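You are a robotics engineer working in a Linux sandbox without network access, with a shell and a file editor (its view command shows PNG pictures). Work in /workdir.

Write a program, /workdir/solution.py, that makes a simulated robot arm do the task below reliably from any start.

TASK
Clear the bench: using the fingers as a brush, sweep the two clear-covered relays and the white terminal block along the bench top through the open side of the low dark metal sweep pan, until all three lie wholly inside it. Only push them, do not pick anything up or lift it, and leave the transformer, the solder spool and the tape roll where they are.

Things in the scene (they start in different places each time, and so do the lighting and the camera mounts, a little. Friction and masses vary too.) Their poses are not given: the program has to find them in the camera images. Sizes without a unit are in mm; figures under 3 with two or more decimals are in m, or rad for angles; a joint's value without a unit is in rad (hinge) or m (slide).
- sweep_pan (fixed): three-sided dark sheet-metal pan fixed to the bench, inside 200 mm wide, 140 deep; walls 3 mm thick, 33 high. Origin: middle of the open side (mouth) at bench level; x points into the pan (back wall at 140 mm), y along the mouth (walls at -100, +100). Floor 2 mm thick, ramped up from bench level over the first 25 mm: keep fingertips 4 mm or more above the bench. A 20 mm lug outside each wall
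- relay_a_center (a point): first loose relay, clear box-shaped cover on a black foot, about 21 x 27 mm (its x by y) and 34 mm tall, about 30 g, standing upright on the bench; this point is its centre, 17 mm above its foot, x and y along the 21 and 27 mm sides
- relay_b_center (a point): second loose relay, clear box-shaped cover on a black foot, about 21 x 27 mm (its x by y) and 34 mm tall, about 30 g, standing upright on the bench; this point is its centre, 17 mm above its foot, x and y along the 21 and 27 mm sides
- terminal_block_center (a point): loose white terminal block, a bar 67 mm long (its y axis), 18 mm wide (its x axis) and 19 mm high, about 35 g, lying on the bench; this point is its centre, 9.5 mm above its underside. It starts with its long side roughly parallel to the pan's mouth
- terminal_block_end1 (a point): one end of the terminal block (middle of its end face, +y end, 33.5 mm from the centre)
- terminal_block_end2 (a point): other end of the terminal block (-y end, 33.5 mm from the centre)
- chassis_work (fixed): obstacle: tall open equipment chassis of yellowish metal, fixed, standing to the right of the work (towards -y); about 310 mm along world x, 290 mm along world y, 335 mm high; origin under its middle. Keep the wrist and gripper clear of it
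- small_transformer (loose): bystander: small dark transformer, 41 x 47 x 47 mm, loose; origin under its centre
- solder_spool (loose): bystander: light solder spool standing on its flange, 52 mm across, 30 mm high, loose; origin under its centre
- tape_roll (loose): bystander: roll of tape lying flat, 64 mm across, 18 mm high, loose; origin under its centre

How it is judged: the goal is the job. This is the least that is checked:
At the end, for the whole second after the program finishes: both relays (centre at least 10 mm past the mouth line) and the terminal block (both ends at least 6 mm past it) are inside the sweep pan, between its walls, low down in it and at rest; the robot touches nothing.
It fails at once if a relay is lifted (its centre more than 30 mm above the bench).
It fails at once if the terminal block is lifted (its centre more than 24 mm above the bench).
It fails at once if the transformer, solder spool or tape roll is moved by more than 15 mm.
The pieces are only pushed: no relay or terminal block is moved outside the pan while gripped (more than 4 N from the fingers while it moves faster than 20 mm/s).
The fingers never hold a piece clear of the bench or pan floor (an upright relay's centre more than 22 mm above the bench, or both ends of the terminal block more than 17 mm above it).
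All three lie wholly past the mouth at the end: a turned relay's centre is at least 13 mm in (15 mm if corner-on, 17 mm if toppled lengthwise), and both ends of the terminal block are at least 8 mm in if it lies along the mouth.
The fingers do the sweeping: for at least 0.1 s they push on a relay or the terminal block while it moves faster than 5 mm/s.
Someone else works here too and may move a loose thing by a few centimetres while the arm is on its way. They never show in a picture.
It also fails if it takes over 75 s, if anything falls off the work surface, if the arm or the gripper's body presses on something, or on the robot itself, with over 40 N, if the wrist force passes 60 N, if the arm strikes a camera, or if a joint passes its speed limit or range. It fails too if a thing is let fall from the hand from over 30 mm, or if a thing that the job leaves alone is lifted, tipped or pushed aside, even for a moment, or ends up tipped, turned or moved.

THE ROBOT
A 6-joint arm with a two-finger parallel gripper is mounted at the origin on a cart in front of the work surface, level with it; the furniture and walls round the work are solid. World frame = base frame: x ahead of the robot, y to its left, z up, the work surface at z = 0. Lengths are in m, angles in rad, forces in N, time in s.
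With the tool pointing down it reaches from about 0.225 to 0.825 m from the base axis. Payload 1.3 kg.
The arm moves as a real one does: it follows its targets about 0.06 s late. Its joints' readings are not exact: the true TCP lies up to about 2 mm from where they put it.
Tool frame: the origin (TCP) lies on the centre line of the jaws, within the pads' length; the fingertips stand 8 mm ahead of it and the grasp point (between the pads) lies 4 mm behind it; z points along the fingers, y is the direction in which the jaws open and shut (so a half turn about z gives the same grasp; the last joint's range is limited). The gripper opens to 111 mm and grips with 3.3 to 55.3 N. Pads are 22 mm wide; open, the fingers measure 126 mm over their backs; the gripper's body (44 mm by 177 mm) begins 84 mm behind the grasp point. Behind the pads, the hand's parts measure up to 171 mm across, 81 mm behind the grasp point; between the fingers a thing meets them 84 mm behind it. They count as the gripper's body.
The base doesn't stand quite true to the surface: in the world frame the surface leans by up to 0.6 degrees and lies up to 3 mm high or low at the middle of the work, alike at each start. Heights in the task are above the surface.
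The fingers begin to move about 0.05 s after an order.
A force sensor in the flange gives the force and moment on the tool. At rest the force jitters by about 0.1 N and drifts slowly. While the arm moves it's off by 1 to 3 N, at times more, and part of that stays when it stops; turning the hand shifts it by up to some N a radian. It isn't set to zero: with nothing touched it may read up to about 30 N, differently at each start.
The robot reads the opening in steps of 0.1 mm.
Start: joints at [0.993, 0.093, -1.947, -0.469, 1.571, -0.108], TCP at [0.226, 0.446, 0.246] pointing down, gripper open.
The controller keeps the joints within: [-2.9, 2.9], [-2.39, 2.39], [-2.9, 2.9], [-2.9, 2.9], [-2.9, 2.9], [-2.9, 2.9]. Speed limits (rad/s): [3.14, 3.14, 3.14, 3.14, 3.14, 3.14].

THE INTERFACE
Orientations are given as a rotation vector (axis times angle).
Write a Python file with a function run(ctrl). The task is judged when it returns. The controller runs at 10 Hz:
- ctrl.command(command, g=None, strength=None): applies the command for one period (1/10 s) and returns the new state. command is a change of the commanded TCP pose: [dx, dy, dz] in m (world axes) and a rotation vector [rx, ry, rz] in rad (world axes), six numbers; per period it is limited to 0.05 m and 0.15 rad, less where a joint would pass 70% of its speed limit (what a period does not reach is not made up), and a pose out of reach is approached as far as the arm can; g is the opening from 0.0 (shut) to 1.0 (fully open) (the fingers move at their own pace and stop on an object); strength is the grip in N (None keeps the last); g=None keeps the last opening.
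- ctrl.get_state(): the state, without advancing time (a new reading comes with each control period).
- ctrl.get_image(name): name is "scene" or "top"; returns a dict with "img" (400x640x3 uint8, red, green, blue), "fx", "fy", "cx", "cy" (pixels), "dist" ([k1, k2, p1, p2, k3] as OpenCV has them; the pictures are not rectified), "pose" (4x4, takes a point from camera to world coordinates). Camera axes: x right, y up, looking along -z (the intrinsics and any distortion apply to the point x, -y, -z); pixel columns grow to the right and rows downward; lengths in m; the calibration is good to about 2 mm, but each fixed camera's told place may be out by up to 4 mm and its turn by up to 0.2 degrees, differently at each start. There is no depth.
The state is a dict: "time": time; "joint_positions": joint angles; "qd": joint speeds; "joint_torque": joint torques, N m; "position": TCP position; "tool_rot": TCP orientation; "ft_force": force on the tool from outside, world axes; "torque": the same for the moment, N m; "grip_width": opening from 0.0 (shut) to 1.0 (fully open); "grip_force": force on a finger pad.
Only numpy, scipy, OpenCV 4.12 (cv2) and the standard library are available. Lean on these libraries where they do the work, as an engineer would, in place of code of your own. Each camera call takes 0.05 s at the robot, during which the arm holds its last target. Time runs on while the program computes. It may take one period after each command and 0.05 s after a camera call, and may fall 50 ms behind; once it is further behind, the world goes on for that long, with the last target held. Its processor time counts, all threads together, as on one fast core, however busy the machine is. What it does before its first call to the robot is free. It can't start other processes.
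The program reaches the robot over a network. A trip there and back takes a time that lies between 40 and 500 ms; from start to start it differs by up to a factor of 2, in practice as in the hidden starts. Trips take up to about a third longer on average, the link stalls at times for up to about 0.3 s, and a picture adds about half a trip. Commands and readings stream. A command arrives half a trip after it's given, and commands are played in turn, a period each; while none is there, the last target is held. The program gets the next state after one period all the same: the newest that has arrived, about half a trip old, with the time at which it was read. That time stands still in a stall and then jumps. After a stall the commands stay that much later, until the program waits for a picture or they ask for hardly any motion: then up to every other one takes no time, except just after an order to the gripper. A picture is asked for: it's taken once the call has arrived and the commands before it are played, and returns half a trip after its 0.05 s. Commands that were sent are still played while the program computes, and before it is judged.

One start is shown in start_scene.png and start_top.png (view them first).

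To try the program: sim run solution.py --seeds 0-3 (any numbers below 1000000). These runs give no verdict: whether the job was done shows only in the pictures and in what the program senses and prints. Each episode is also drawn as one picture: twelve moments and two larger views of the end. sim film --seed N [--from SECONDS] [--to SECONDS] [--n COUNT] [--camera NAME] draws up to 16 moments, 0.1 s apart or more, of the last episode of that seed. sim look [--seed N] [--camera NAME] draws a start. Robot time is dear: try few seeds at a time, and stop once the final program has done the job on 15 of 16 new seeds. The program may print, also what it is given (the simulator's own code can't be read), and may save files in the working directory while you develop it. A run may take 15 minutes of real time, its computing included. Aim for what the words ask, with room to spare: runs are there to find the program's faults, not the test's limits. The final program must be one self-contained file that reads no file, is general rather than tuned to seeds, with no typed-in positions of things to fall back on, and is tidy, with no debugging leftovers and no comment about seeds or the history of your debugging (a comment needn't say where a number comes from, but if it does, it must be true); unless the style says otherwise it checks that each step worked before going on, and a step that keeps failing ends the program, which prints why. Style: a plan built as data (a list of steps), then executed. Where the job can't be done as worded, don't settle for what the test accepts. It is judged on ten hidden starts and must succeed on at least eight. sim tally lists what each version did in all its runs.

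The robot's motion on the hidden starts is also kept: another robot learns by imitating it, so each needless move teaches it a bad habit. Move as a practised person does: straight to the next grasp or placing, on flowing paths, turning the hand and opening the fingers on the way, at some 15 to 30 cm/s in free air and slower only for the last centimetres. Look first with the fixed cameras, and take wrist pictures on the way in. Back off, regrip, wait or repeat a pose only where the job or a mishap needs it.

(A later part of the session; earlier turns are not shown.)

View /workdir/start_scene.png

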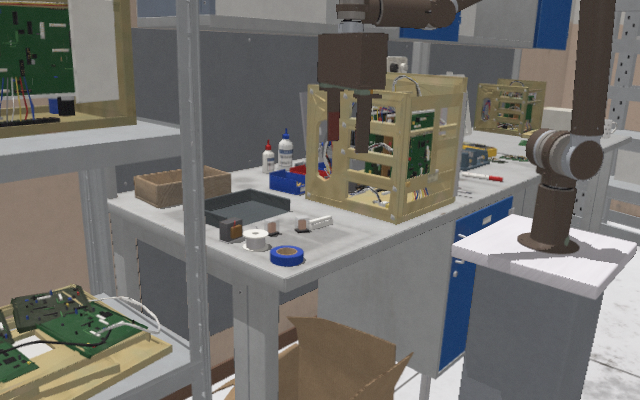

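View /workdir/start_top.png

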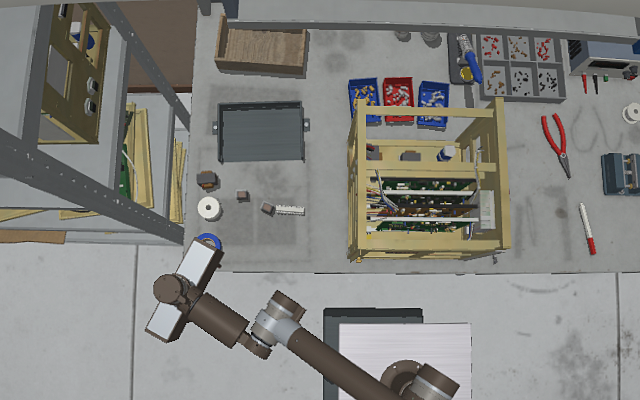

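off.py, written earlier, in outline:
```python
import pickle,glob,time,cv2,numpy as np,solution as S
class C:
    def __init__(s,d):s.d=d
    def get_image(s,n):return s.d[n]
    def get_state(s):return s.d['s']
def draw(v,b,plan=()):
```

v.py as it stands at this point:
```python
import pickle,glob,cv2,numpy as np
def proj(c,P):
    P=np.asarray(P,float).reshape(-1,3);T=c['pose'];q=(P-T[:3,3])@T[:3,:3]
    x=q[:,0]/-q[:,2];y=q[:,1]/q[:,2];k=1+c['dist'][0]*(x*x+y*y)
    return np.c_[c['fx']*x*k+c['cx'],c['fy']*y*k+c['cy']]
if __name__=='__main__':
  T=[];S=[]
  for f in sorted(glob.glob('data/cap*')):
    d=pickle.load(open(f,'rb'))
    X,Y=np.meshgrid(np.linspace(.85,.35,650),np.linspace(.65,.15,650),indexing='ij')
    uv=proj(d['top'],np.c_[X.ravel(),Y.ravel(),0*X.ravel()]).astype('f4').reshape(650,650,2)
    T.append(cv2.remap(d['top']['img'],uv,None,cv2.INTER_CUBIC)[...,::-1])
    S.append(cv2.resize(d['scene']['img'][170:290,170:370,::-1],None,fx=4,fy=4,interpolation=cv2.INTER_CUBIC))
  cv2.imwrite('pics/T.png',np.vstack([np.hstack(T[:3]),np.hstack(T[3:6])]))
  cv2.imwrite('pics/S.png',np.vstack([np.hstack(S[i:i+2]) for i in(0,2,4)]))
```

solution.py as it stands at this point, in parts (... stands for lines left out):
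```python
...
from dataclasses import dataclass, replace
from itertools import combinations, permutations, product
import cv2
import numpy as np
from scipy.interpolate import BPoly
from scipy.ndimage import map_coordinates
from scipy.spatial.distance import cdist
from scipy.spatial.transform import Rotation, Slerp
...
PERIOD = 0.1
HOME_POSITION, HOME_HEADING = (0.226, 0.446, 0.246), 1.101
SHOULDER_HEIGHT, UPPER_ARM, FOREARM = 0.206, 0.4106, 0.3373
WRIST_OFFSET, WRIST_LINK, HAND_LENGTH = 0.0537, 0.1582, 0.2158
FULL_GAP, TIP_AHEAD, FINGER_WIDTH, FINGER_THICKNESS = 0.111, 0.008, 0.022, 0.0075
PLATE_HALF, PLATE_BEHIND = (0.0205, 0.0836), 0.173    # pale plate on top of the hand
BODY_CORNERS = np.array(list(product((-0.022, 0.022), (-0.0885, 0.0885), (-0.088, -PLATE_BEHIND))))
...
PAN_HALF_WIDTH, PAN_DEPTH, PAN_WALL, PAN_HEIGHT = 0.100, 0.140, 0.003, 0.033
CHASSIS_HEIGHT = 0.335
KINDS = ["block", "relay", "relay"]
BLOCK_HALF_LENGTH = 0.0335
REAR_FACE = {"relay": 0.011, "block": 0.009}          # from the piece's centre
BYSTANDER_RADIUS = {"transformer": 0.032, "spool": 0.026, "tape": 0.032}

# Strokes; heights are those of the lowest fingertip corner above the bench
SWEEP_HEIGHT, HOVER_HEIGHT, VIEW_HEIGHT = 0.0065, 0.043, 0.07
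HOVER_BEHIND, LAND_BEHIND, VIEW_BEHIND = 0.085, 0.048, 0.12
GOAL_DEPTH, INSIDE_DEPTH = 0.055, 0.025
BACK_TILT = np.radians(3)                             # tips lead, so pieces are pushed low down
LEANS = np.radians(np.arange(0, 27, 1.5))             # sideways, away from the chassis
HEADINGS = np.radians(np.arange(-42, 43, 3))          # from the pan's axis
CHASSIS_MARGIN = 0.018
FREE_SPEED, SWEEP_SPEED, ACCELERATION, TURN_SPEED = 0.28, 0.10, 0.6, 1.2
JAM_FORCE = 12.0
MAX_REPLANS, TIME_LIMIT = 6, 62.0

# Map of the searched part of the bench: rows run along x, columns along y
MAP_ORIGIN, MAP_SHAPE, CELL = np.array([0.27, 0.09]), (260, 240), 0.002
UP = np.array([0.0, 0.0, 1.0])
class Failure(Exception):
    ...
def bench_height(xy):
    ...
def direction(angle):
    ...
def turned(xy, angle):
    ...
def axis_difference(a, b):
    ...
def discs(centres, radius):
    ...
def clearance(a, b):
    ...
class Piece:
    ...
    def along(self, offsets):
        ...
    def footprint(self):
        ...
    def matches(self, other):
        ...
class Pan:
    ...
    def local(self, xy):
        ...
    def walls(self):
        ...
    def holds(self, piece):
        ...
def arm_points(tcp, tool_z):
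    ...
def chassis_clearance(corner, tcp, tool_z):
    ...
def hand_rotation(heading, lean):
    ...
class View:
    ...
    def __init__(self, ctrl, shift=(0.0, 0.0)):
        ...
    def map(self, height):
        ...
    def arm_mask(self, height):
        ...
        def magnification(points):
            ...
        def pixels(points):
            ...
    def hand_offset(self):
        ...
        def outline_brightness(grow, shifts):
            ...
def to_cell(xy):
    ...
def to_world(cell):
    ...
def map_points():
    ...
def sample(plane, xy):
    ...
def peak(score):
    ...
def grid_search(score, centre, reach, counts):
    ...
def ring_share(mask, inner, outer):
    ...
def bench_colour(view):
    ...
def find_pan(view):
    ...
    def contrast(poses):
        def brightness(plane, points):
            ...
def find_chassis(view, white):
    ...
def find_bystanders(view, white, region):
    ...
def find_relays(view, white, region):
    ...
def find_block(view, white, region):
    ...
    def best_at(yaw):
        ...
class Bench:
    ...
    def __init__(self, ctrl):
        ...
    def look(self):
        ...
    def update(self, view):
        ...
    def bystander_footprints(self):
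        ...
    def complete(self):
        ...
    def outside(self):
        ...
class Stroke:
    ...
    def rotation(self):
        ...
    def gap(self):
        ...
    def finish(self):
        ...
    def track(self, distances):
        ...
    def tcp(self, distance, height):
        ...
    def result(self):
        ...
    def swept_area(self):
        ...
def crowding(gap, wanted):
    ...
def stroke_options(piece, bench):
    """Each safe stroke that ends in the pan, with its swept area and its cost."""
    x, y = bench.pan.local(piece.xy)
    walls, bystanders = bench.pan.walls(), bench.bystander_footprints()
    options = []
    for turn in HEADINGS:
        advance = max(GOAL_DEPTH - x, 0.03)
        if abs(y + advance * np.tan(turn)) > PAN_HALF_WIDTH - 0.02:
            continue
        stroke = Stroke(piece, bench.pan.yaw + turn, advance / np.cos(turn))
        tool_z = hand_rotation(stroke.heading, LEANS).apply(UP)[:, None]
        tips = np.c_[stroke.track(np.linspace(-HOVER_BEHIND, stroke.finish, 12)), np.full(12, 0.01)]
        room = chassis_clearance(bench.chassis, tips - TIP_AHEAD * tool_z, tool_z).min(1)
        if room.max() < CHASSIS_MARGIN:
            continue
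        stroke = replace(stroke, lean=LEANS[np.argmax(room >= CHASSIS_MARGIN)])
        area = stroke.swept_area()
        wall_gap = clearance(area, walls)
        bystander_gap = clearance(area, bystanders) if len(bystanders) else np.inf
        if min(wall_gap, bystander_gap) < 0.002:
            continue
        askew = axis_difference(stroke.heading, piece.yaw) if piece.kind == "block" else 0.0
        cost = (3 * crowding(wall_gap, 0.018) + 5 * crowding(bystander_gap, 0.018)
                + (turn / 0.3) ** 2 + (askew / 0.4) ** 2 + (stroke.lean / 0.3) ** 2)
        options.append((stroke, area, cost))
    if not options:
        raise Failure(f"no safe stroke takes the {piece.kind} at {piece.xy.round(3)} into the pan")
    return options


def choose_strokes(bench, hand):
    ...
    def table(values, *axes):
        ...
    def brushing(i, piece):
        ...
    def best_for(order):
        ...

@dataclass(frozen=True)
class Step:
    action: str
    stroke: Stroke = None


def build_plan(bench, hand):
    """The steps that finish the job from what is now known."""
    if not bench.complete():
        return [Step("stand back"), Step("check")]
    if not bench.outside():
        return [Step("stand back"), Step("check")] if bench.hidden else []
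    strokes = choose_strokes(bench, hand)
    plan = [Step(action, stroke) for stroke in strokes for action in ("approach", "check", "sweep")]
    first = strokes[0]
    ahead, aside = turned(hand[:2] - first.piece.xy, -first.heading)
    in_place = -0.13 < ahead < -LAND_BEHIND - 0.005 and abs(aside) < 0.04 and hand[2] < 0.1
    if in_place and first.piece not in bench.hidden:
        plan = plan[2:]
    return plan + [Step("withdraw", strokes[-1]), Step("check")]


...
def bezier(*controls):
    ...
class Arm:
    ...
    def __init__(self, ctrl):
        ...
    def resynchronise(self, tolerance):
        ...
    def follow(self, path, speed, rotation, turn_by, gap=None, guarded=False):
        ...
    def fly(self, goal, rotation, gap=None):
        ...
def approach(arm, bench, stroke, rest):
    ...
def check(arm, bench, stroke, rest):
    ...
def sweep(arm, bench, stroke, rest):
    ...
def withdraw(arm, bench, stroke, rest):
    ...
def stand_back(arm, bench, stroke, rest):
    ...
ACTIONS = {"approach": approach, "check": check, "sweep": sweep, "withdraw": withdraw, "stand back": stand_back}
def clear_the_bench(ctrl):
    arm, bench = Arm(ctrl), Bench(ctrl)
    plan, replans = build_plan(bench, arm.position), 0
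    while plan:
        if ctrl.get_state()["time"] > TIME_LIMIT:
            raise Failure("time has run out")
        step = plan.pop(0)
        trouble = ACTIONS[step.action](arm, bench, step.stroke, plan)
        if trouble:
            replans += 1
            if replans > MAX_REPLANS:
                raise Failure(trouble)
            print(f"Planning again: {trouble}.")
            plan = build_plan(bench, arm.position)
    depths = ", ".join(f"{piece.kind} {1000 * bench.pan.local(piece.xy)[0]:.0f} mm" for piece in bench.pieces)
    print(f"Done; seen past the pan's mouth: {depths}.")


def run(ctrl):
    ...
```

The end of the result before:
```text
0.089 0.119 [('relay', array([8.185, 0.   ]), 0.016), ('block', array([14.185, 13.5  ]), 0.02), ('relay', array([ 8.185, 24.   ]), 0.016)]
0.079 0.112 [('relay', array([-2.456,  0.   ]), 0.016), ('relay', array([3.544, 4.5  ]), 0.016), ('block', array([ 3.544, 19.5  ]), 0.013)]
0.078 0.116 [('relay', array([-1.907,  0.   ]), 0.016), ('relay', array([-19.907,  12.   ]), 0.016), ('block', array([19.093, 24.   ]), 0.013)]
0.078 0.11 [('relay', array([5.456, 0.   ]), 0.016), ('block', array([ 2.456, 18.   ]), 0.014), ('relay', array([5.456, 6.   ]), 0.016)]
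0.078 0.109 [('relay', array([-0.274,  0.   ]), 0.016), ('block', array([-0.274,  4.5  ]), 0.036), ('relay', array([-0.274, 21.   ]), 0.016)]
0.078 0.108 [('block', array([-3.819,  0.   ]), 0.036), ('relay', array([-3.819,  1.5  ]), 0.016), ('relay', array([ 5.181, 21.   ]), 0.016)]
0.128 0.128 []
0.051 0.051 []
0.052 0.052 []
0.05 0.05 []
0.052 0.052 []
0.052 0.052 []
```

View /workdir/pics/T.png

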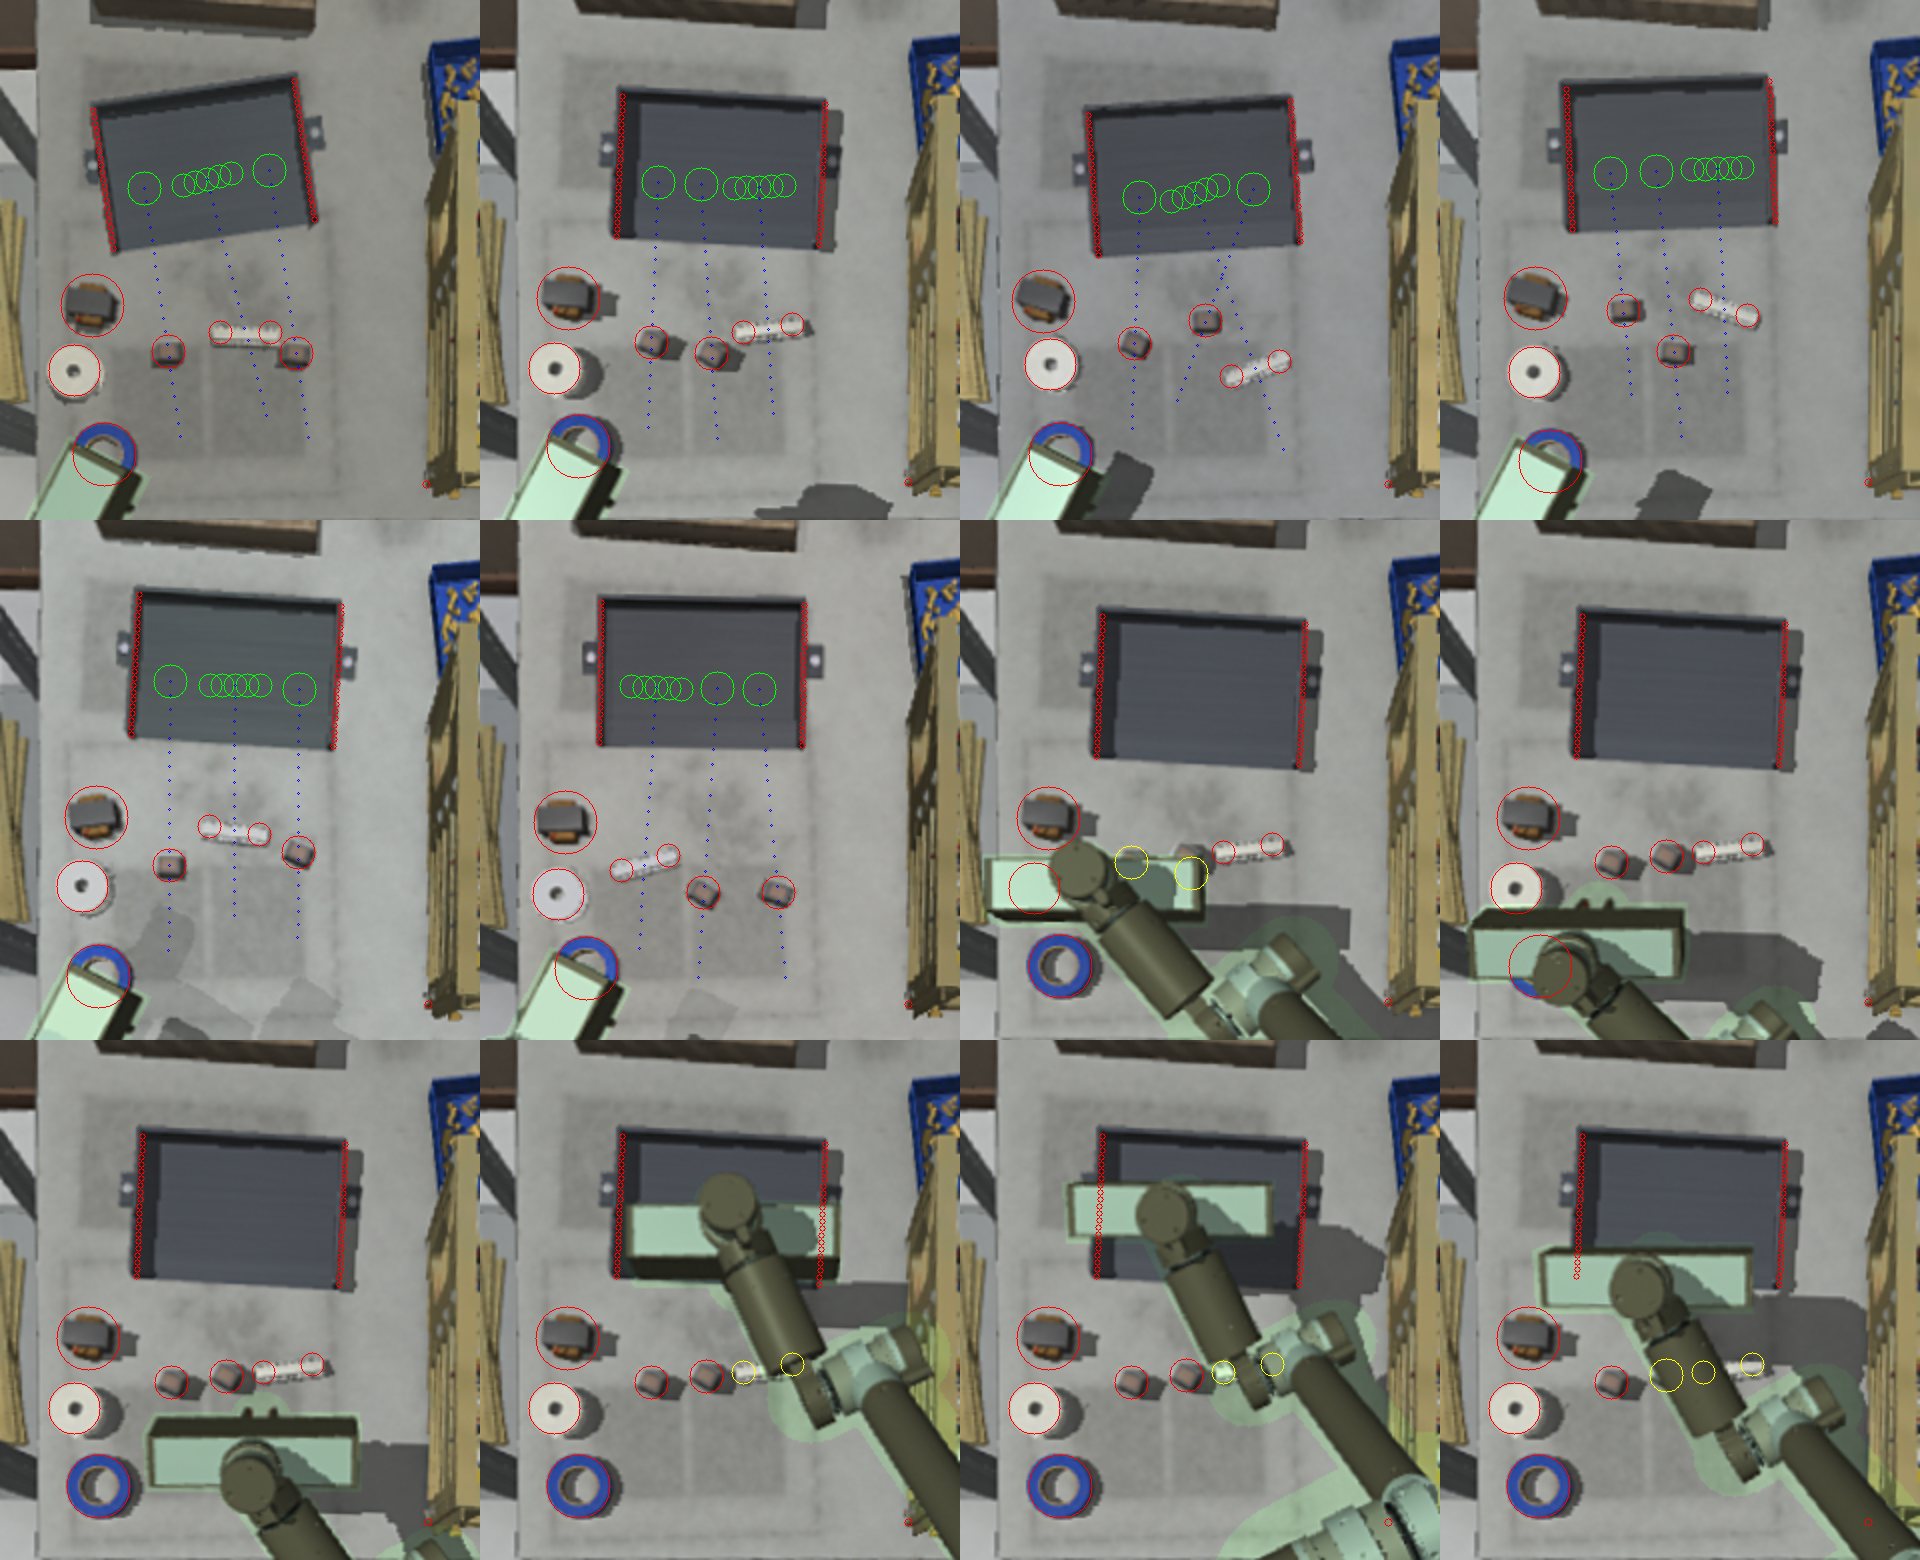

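```bash
cd /workdir; python3 - <<'E'
s=open('solution.py').read()
s=s.replace("GOAL_DEPTH, INSIDE_DEPTH = 0.055, 0.025","GOAL_DEPTHS, INSIDE_DEPTH = (0.052, 0.088), 0.025")
s=s.replace("""    for turn in HEADINGS:
        advance = max(GOAL_DEPTH - x, 0.03)
""","""    for turn, depth in product(HEADINGS, GOAL_DEPTHS):
        advance = max(depth - x, 0.03)
""").replace("(stroke.lean / 0.3) ** 2)","(stroke.lean / 0.3) ** 2 + stroke.length / 0.04)")
s=s.replace("CHASSIS_MARGIN = 0.018","CHASSIS_MARGIN = 0.014").replace("np.arange(0, 27, 1.5)","np.arange(0, 30, 1.5)")
open('solution.py','w').write(s)
E
cat > wrap.txt <<'E'

_run=run
def run(ctrl):
    import pickle,time as _t
    L=dict(log=[],pics=[],cmd=[])
    class W:
        def get_state(s):return ctrl.get_state()
        def get_image(s,n):
            p=ctrl.get_image(n);L['pics'].append({'top':p,'s':ctrl.get_state()});return p
        def command(s,c,g=None):
            st=ctrl.command(c,g=g);L['log'].append(st);L['cmd'].append(c);return st
    _bp=globals()['build_plan']
    def bp(b,h):
        p=_bp(b,h);print(round(ctrl.get_state()['time'],1),[(s.stroke.piece.kind,s.stroke.piece.xy.round(3).tolist(),np.degrees([s.stroke.heading,s.stroke.lean]).round().tolist(),(1000*b.pan.local(s.stroke.result().xy)).round().tolist()) for s in p if s.action=='sweep']);L['ch']=b.chassis;L['b']=b;return p
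    globals()['build_plan']=bp
    try:_run(W())
    finally:
        b=L.pop('b');print([(p.kind,(1000*b.pan.local(p.xy)).round().tolist()) for p in b.pieces])
        L['end']={n:ctrl.get_image(n) for n in('top','scene')}
        pickle.dump(L,open(f'data/run_{int(L["pics"][0]["top"]["pose"][0,3]*1e6)}.pkl','wb'));print('file',int(L["pics"][0]["top"]["pose"][0,3]*1e6))
E
cat > ana.py <<'E'
import sys,glob,os,pickle,cv2,numpy as np,solution as S
from off import C,draw
from scipy.spatial.transform import Rotation as R
fs=sorted(glob.glob('data/run_*'),key=os.path.getmtime)[-int(sys.argv[1]):]
rows=[]
for f in fs:
    L=pickle.load(open(f,'rb'));b=S.Bench(C(L['pics'][0]));row=[]
    for d in L['pics']:
        b.ctrl=C(d);b.look();row.append(draw(S.View(C(d),b.camera_shift),b)[40:470,20:440])
    row=row[:2]+row[2:][-3:];row+=[row[0]*0]*(5-len(row));rows.append(np.hstack(row))
    P=np.array([s['position'] for s in L['log']]);Q=R.from_rotvec([s['tool_rot'] for s in L['log']]);g=np.array([s['grip_width'] for s in L['log']])*.111
    low=np.array([min(q.apply([[x,y,.008] for x in(-.011,.011) for y in(-w/2-.0075,w/2+.0075)])[:,2]) for q,w in zip(Q,g)])+P[:,2]-S.bench_height(P)
    lo=low[low<.009]*1e3
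    print(f,'chassis',S.chassis_clearance(b.chassis,P,Q.apply(S.UP)).min().round(4),'tip',np.percentile(lo,[0,50,90]).round(1),'pics',len(L['pics']))
    if len(sys.argv)>2:
        cm=np.array(S.HOME_POSITION)+np.cumsum(np.array(L['cmd'])[:,:3],0)
        for s,l,c in zip(L['log'],low,cm):print(round(s['time'],2),(c*1e3).round(1),(s['position']*1e3).round(1),round(l*1e3,1),(s['ft_force']-L['log'][0]['ft_force']).round(1))
cv2.imwrite('pics/T.png',np.vstack(rows))
E
cat solution.py wrap.txt > dev.py; sim run dev.py --seeds 2-3; python3 ana.py 2; python3 ana.py 1 v; python3 ana.py 2 >/dev/null
```

View /workdir/pics/T.png

```text
seed 2: ran (17.9 s, 0.47 s of it while the program computed)
  peaks (forces smoothed over 0.04 s; joint_speed as a share of its limit): {'wrist_N': 1.31, 'joint_speed': 0.24}; upsets: ['relay_a was moved 19 mm at 1.6 s']
  printed:
    0.3 [('relay', [0.447, 0.397], [-2.0, 0.0], [52.0, 62.0]), ('relay', [0.435, 0.337], [4.0, 3.0], [52.0, 19.0]), ('block', [0.461, 0.281], [4.0, 18.0], [52.0, -39.0])]
    Planning again: the relay is not where it was.
    2.7 [('relay', [0.447, 0.397], [-2.0, 0.0], [52.0, 62.0]), ('relay', [0.453, 0.343], [4.0, 2.0], [52.0, 24.0]), ('block', [0.461, 0.281], [4.0, 18.0], [52.0, -39.0])]
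    Done; seen past the pan's mouth: relay 55 mm, relay 53 mm, block 54 mm.
    [('relay', [55.0, 59.0]), ('relay', [53.0, 20.0]), ('block', [54.0, -47.0])]
    file 225470
seed 3: ran (8.95 s, 0.38 s of it while the program computed)
  peaks (forces smoothed over 0.04 s; joint_speed as a share of its limit): {'wrist_N': 1.3, 'joint_speed': 0.25}; upsets: ['relay_a was moved 25 mm at 1.1 s']
  printed:
    0.3 [('relay', [0.445, 0.394], [-2.0, 0.0], [52.0, 56.0]), ('relay', [0.468, 0.323], [-8.0, 7.0], [88.0, -36.0]), ('block', [0.42, 0.273], [7.0, 21.0], [52.0, -38.0])]
    Planning again: the relay is not where it was.
    2.6 [('relay', [0.432, 0.415], [-8.0, 0.0], [52.0, 60.0]), ('relay', [0.468, 0.323], [-8.0, 7.0], [88.0, -36.0]), ('block', [0.42, 0.273], [7.0, 21.0], [52.0, -38.0])]
    Planning again: the block is not where it was.
    Stopped: no safe stroke takes the block at [0.371 0.459] into the pan.
    [('relay', [48.0, 60.0]), ('relay', [-73.0, -1.0]), ('block', [-160.0, 141.0])]
    file 240971
seed 2 drawn, picture: /workdir/pics/film_10_2.png
seed 3 drawn, picture: /workdir/pics/film_10_3.png
2 run
data/run_240971.pkl chassis 0.0337 tip [5.9 6.9 7.4] pics 3
data/run_225470.pkl chassis 0.0137 tip [5.7 6.9 7.4] pics 5
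data/run_225470.pkl chassis 0.0137 tip [5.7 6.9 7.4] pics 5
0.44 [226.1 446.  245.8] [225.5 441.  241.9] 236.3 [0. 0. 0.]
0.53 [227.2 445.6 244.3] [225.5 441.  241.9] 236.3 [0.  0.1 0.2]
0.63 [230.  444.7 240.2] [225.7 441.4 242.1] 236.5 [-0.3  0.6 -0.4]
0.73 [234.9 443.1 232.9] [227.1 443.8 244.1] 238.7 [-0.2 -0.4 -0.1]
0.84 [241.9 440.7 222.3] [229.6 445.6 242.3] 236.9 [0.1 0.3 1.3]
0.93 [250.7 437.8 208.8] [231.5 445.1 233.3] 227.6 [-2.6  0.3  0.3]
1.03 [260.5 434.5 193.4] [242.4 440.9 222. ] 216.3 [ 0.3 -0.4  1.3]
1.13 [270.7 431.2 177.4] [250.6 438.5 207.7] 201.9 [-0.4 -1.5  1.7]
1.23 [280.8 427.8 161.5] [260.  435.8 192. ] 186.2 [-1.7 -1.5  0.7]
1.33 [290.9 424.4 145.5] [270.3 432.5 175.9] 170.0 [-0.6 -2.  -1.7]
1.44 [301.1 421.  129.7] [281.5 429.  158.6] 152.6 [-1.2 -0.4 -1.1]
1.54 [311.5 417.6 113.9] [291.8 425.8 142.7] 136.6 [-1.4  0.1 -1.6]
1.63 [322.1 414.1  98.3] [301.2 422.9 128.2] 122.0 [-0.9 -1.5 -0.6]
1.73 [332.7 410.6  83.4] [311.5 419.9 112.4] 106.2 [-1.7 -1.7 -0.5]
1.83 [342.4 407.3  70.6] [321.8 416.8  97. ] 90.6 [-0.8 -1.3 -0.7]
1.93 [350.5 404.6  60.9] [332.3 413.2  82.5] 76.0 [-4.2 -1.5 -0.3]
2.03 [356.4 402.7  54.5] [341.5 409.   70. ] 63.4 [-2.6 -0.9 -0.4]
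2.14 [359.9 401.5  51.1] [349.9 403.6  59.4] 52.8 [-2.8 -1.7 -0. ]
2.23 [361.3 401.1  49.9] [356.9 398.2  53.6] 46.9 [-2.9 -0.8 -0.9]
2.34 [361.4 401.   49.7] [358.9 400.   51.1] 44.4 [-2.6 -1.5  0.2]
2.8 [361.8 401.   49. ] [361.6 400.8  50.2] 43.5 [-2.6 -1.2 -0. ]
2.91 [364.6 400.9  43.7] [361.9 400.9  50. ] 43.3 [-2.8 -1.1 -0.2]
3.0 [369.4 400.7  35.2] [362.9 401.8  48.3] 41.6 [-2.2 -1.5  1.1]
3.11 [374.8 400.4  27.2] [365.  402.7  41. ] 34.3 [-2.3 -0.9  0.5]
3.2 [381.4 400.2  20. ] [368.  403.3  32.9] 26.1 [-3.3 -1.7  0.5]
3.3 [389.6 399.8  15. ] [374.8 402.1  24.9] 18.1 [-2.3 -2.4  0.4]
3.41 [399.1 399.4  13.4] [383.8 400.6  17.9] 11.1 [-3.1 -1.   0.4]
3.51 [408.9 399.   13.5] [393.5 399.6  14.5] 7.6 [-2.3 -1.3  0.3]
3.61 [418.6 398.6  13.6] [404.3 399.5  14.6] 7.6 [-3.  -1.7  0.4]
3.7 [428.3 398.1  13.6] [413.1 398.8  14.5] 7.4 [-2.7 -2.1  0.5]
3.8 [438.  397.7  13.7] [422.7 398.2  14.4] 7.3 [-2.6 -0.7  1.2]
3.9 [447.7 397.3  13.7] [432.1 397.8  14.3] 7.1 [-3.2 -0.8  0.7]
4.0 [457.5 396.9  13.8] [441.7 397.4  14.3] 7.1 [-2.1 -0.4  0.2]
4.11 [467.2 396.5  13.9] [452.1 397.   14.3] 7.0 [-3.1 -1.5  0.4]
4.2 [476.9 396.1  13.9] [461.  396.6  14.3] 7.0 [-3.3 -0.9  0.7]
4.3 [486.6 395.6  14. ] [470.6 396.2  14.3] 6.9 [-2.2 -1.1  0.1]
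4.41 [496.3 395.2  14. ] [481.2 395.7  14.3] 6.9 [-3.7 -1.4  0.1]
4.51 [506.1 394.8  14.1] [490.9 395.3  14.4] 6.9 [-4.2 -0.7  1.2]
4.6 [515.8 394.4  14.1] [499.8 394.9  14.4] 6.9 [-2.6 -1.4  0.6]
4.7 [525.5 394.   14.2] [509.5 394.5  14.5] 6.8 [-2.8 -2.   1.1]
4.8 [535.2 393.6  14.3] [519.2 394.   14.5] 6.9 [-2.3 -0.8 -0.1]
4.9 [544.9 393.1  14.3] [528.9 393.6  14.5] 6.8 [-2.9 -1.6  0. ]
5.0 [554.7 392.7  14.4] [538.6 393.2  14.6] 6.8 [-3.4 -1.5 -1.8]
5.11 [564.4 392.3  14.4] [549.2 392.8  14.7] 6.8 [-2.5 -2.4 -0.9]
5.2 [574.  391.9  14.5] [558.1 392.4  14.7] 6.8 [-2.7 -1.4 -0.9]
5.31 [580.  391.6  14.5] [568.6 391.9  14.7] 6.8 [-3.  -0.7 -1.3]
5.4 [580.9 391.6  14.5] [576.6 391.1  14.9] 6.9 [-3.1 -0.3  0.1]
5.5 [580.8 391.6  14.8] [582.4 388.7  14.9] 6.9 [-3.7 -1.4 -0.1]
5.6 [580.  391.6  17.2] [585.4 384.8  14.9] 6.7 [-2.6 -0.6  0.4]
5.7 [577.4 391.5  23.3] [582.8 388.3  14.7] 6.7 [-1.9 -1.6  0.4]
5.8 [571.3 390.7  33.3] [581.1 388.4  14.4] 6.3 [-2.3 -1.6 -1.1]
5.91 [559.5 388.5  45.4] [577.9 388.8  23.6] 15.6 [-2.  -2.9  0.2]
6.01 [541.4 384.4  56.5] [570.6 386.8  36.7] 28.6 [-2.6 -1.8 -0.7]
6.1 [519.  378.7  64.5] [557.3 385.5  48.5] 40.5 [-2.7 -1.1 -0.2]
6.2 [494.9 372.4  69.2] [536.6 382.4  58.6] 50.8 [-1.3 -0.5 -0.4]
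6.31 [470.6 365.8  70.9] [511.8 376.6  66.8] 59.1 [-2.1 -0.1 -0.1]
6.41 [446.2 359.1  70.3] [487.5 370.3  70.5] 62.9 [-2.7 -1.7 -0.2]
6.51 [422.7 352.6  67.6] [463.1 363.9  71.5] 64.0 [-1.7 -1.6  0.8]
6.6 [402.2 347.   63.3] [441.  357.9  70.4] 63.0 [-2.7 -3.  -0.3]
6.71 [386.4 342.7  58.5] [416.5 351.5  66.8] 59.6 [-0.4 -0.6 -1.2]
6.81 [375.8 339.9  54.3] [397.1 347.1  62.3] 55.1 [ 0.  -0.3  1.5]
6.91 [370.  338.4  51.5] [381.8 344.8  57.6] 50.5 [-3.1 -1.   1.1]
7.0 [367.8 337.9  50.3] [372.1 343.8  54.1] 47.1 [-2.3 -0.7  0. ]
7.1 [367.6 337.8  50.2] [369.2 340.3  52. ] 44.9 [-2.3 -1.3  0.1]
7.47 [368.  337.8  49.4] [367.6 338.5  51.1] 43.9 [-2.6 -1.2  0.3]
7.58 [370.8 338.   44.1] [367.6 338.6  51.1] 44.0 [-2.3 -1.   0.3]
7.67 [375.6 338.3  35.6] [368.9 339.5  51.4] 44.2 [-1.8 -1.7  1.4]
7.78 [381.  338.7  27.4] [370.  338.1  42.5] 35.3 [-4.  -1.2 -0.7]
7.88 [387.7 339.1  20.3] [375.7 337.9  33.4] 26.2 [-3.1 -2.5  0.6]
7.98 [396.1 339.6  15.3] [382.6 338.2  25.2] 17.9 [-3.  -1.1  0.8]
8.07 [405.8 340.2  13.9] [389.8 338.5  18.9] 11.6 [-3.4 -0.9  1.1]
8.18 [415.6 340.8  13.9] [400.2 339.4  15.2] 7.8 [-2.8 -2.4  0.6]
8.28 [425.4 341.4  14. ] [410.  340.3  14.9] 7.5 [-3.  -1.6  0.1]
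8.38 [435.2 342.   14.1] [419.6 340.9  14.8] 7.3 [-2.9 -1.2 -0.1]
8.47 [445.  342.6  14.1] [429.3 341.4  14.8] 7.2 [-1.3 -2.4  0.7]
8.57 [454.8 343.2  14.2] [438.8 342.   14.7] 7.1 [-2.3 -2.  -1. ]
8.68 [464.6 343.8  14.2] [449.4 342.7  14.7] 7.0 [-2.2 -1.   0.1]
8.78 [474.4 344.4  14.3] [458.3 343.2  14.7] 7.0 [-2.6 -2.   0. ]
8.88 [484.2 345.   14.4] [468.9 343.9  14.7] 6.9 [-2.8 -1.3  0.1]
8.97 [494.  345.6  14.4] [477.8 344.4  14.7] 6.9 [-2.4 -1.7  0.4]
9.07 [503.8 346.3  14.5] [487.6 345.   14.8] 6.9 [-3.  -1.7  0.3]
9.18 [513.6 346.9  14.5] [498.2 345.7  14.8] 6.8 [-1.9 -1.2 -0.7]
9.28 [523.4 347.5  14.6] [507.2 346.2  14.9] 6.9 [-2.2 -1.7 -0.5]
9.38 [533.2 348.1  14.7] [517.  346.8  14.9] 6.9 [-2.5 -1.4  0.8]
9.48 [543.  348.7  14.7] [527.6 347.5  14.9] 6.8 [-2.8 -1.1 -0.3]
9.57 [552.8 349.3  14.8] [536.6 348.   15. ] 6.8 [-2.  -2.3 -0.3]
9.68 [562.6 349.9  14.8] [546.4 348.7  15. ] 6.8 [-2.3 -1.2  0.5]
9.78 [572.3 350.5  14.9] [557.  349.3  15.1] 6.8 [-3.3 -2.   0. ]
9.88 [578.4 350.9  14.9] [565.9 349.8  15. ] 6.7 [-2.9 -1.1 -0.3]
9.98 [579.2 350.9  14.9] [575.3 349.9  15.2] 6.8 [-2.7 -1.5  0.6]
10.07 [579.1 350.9  15.2] [580.2 348.5  15.2] 6.8 [-2.4 -1.6  0.2]
10.18 [578.4 350.9  17.6] [582.2 345.8  15.2] 6.8 [-2.4 -1.3  0.1]
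10.28 [575.9 350.5  23.7] [582.1 344.9  14.9] 6.4 [-2.1 -1.6  0.2]
10.38 [570.2 349.2  33.8] [579.1 346.   14.1] 5.7 [-3.  -2.2 -0.7]
10.47 [559.2 346.1  46.2] [577.1 347.5  23.2] 14.6 [-2.6 -1.8 -0.8]
10.57 [542.2 340.5  58.1] [569.7 347.5  36.8] 28.0 [-2.  -0.8 -0.9]
10.68 [520.8 333.   66.9] [555.5 344.   51.1] 42.1 [-1.5 -0.7 -0.6]
10.78 [497.7 324.5  72.1] [538.7 339.   61.8] 52.6 [-1.2 -1.   0.5]
10.88 [474.3 315.7  74.3] [516.8 331.7  70. ] 60.5 [-3.  -0.9  1.9]
10.97 [450.8 306.8  73.9] [493.1 323.2  74.2] 64.5 [-1.8 -0.1  1.7]
11.08 [428.2 298.1  71.3] [467.  313.4  75.1] 65.2 [-2.7 -1.4  1.7]
11.18 [408.5 290.6  67. ] [445.8 305.5  74.3] 64.1 [-2.6 -0.3  0.8]
11.28 [393.3 284.9  62.2] [423.9 297.4  71.1] 60.8 [-2.5  0.3  1.7]
11.38 [383.1 281.1  58. ] [403.5 290.9  66.2] 55.7 [-2.4 -2.5 -0. ]
11.47 [377.5 279.1  55.1] [389.7 287.8  61.9] 51.3 [-2.5 -0.9  1. ]
11.57 [375.4 278.4  54. ] [380.4 284.5  58. ] 47.3 [-1.9 -1.1  0.3]
11.68 [375.2 278.3  53.8] [376.8 280.8  55.5] 44.7 [-2.9 -1.3  0.2]
12.04 [375.6 278.3  53.1] [375.2 278.9  54.4] 43.6 [-2.  -1.1  1.1]
12.14 [378.4 278.5  47.7] [375.3 279.   54.4] 43.6 [-2.  -0.8  0.7]
12.25 [383.2 278.8  39.1] [377.1 280.   54.7] 43.9 [-1.5 -1.2  1.6]
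12.34 [388.7 279.1  30.9] [378.3 279.2  47.9] 37.1 [-2.2 -0.7  1.5]
12.45 [395.5 279.5  23.8] [383.2 278.2  37.1] 26.3 [-2.3 -1.   1.2]
12.55 [404.  280.1  18.9] [390.3 278.7  28.9] 18.1 [-2.2 -1.9  0.4]
12.64 [413.7 280.7  17.6] [397.4 279.1  22.6] 11.7 [-3.2 -1.3  1.6]
12.74 [423.6 281.3  17.6] [406.8 279.7  18.6] 7.6 [-2.2 -0.8  1. ]
12.84 [433.4 281.9  17.7] [418.  281.   18.6] 7.6 [-2.   0.6  1.4]
12.95 [443.3 282.5  17.7] [428.5 281.5  18.5] 7.3 [-2.1 -1.6  1.1]
13.04 [453.2 283.1  17.8] [437.4 282.   18.4] 7.2 [-2.7 -0.8  1.1]
13.14 [463.  283.7  17.8] [447.  282.6  18.3] 7.1 [-2.3 -0.7  1.7]
13.24 [472.9 284.3  17.9] [456.8 283.1  18.3] 7.0 [-2.4 -0.7  0.6]
13.34 [482.8 284.9  18. ] [466.6 283.7  18.3] 7.0 [-2.6 -1.   0.1]
13.44 [492.6 285.5  18. ] [476.4 284.3  18.3] 6.9 [-2.8 -0.6  0.5]
13.54 [502.5 286.2  18.1] [486.2 284.9  18.4] 6.9 [-3.2 -0.5  0.7]
13.65 [512.4 286.8  18.1] [496.9 285.6  18.4] 6.9 [-2.3 -1.3  1.6]
13.74 [522.2 287.4  18.2] [506.  286.2  18.5] 6.9 [-2.9 -2.  -0. ]
13.84 [532.1 288.   18.3] [515.8 286.8  18.5] 6.9 [-2.7 -1.9  1. ]
13.94 [542.  288.6  18.3] [525.7 287.4  18.6] 6.9 [-2.5 -0.4  1. ]
14.04 [551.8 289.2  18.4] [535.5 288.   18.6] 6.8 [-2.9 -0.8  1. ]
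14.15 [561.7 289.8  18.4] [546.2 288.6  18.7] 6.8 [-1.9 -1.1  1.4]
14.24 [571.5 290.4  18.5] [555.2 289.2  18.7] 6.8 [-3.3 -0.9  0.6]
14.34 [577.5 290.8  18.5] [565.1 289.8  18.7] 6.8 [-2.2 -0.5 -0.3]
14.44 [578.4 290.9  18.5] [573.9 289.9  18.8] 6.8 [-2.4 -1.3  1.4]
14.55 [578.3 290.9  18.8] [579.3 288.4  18.9] 6.8 [-3.1 -0.7  0.3]
14.65 [577.5 290.8  21.5] [580.9 286.   18.9] 6.8 [-2.6 -0.4  1.2]
14.74 [575.3 290.7  28.3] [580.6 285.8  18.7] 6.7 [-2.4 -0.6  1.2]
14.84 [570.9 290.4  39.9] [578.2 286.5  18.6] 6.7 [-2.9 -1.3 -0.9]
14.94 [563.4 289.9  55.7] [577.  287.4  28.8] 16.8 [-3.  -2.6  0.1]
15.04 [551.8 289.2  73.5] [571.2 288.5  43.5] 31.5 [-2.9 -1.9  0.6]
15.15 [535.4 288.2  89.4] [561.7 288.4  62.4] 50.4 [-1.9 -0.4  1. ]
15.25 [514.7 286.9  99. ] [548.8 288.1  80.6] 68.7 [-4.   0.1  0.3]
15.34 [493.6 285.6  99.7] [532.9 287.6  94.2] 82.4 [-1.9 -0.3  2.7]
15.44 [477.  284.6  94.4] [511.7 286.6 101.5] 89.8 [-1.9 -0.6  2.5]
15.54 [466.4 283.9  88. ] [490.9 285.7  99.7] 88.2 [-2.7 -1.1  0.9]
15.65 [460.9 283.6  83.5] [473.2 286.9  93. ] 81.6 [-1.4 -0.6  1.1]
15.74 [458.9 283.5  81.5] [463.3 288.3  87.1] 75.8 [-2.8  0.4  1.2]
15.85 [458.6 283.4  81.3] [460.3 285.1  83.7] 72.4 [-2.5 -0.4  1.1]
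```

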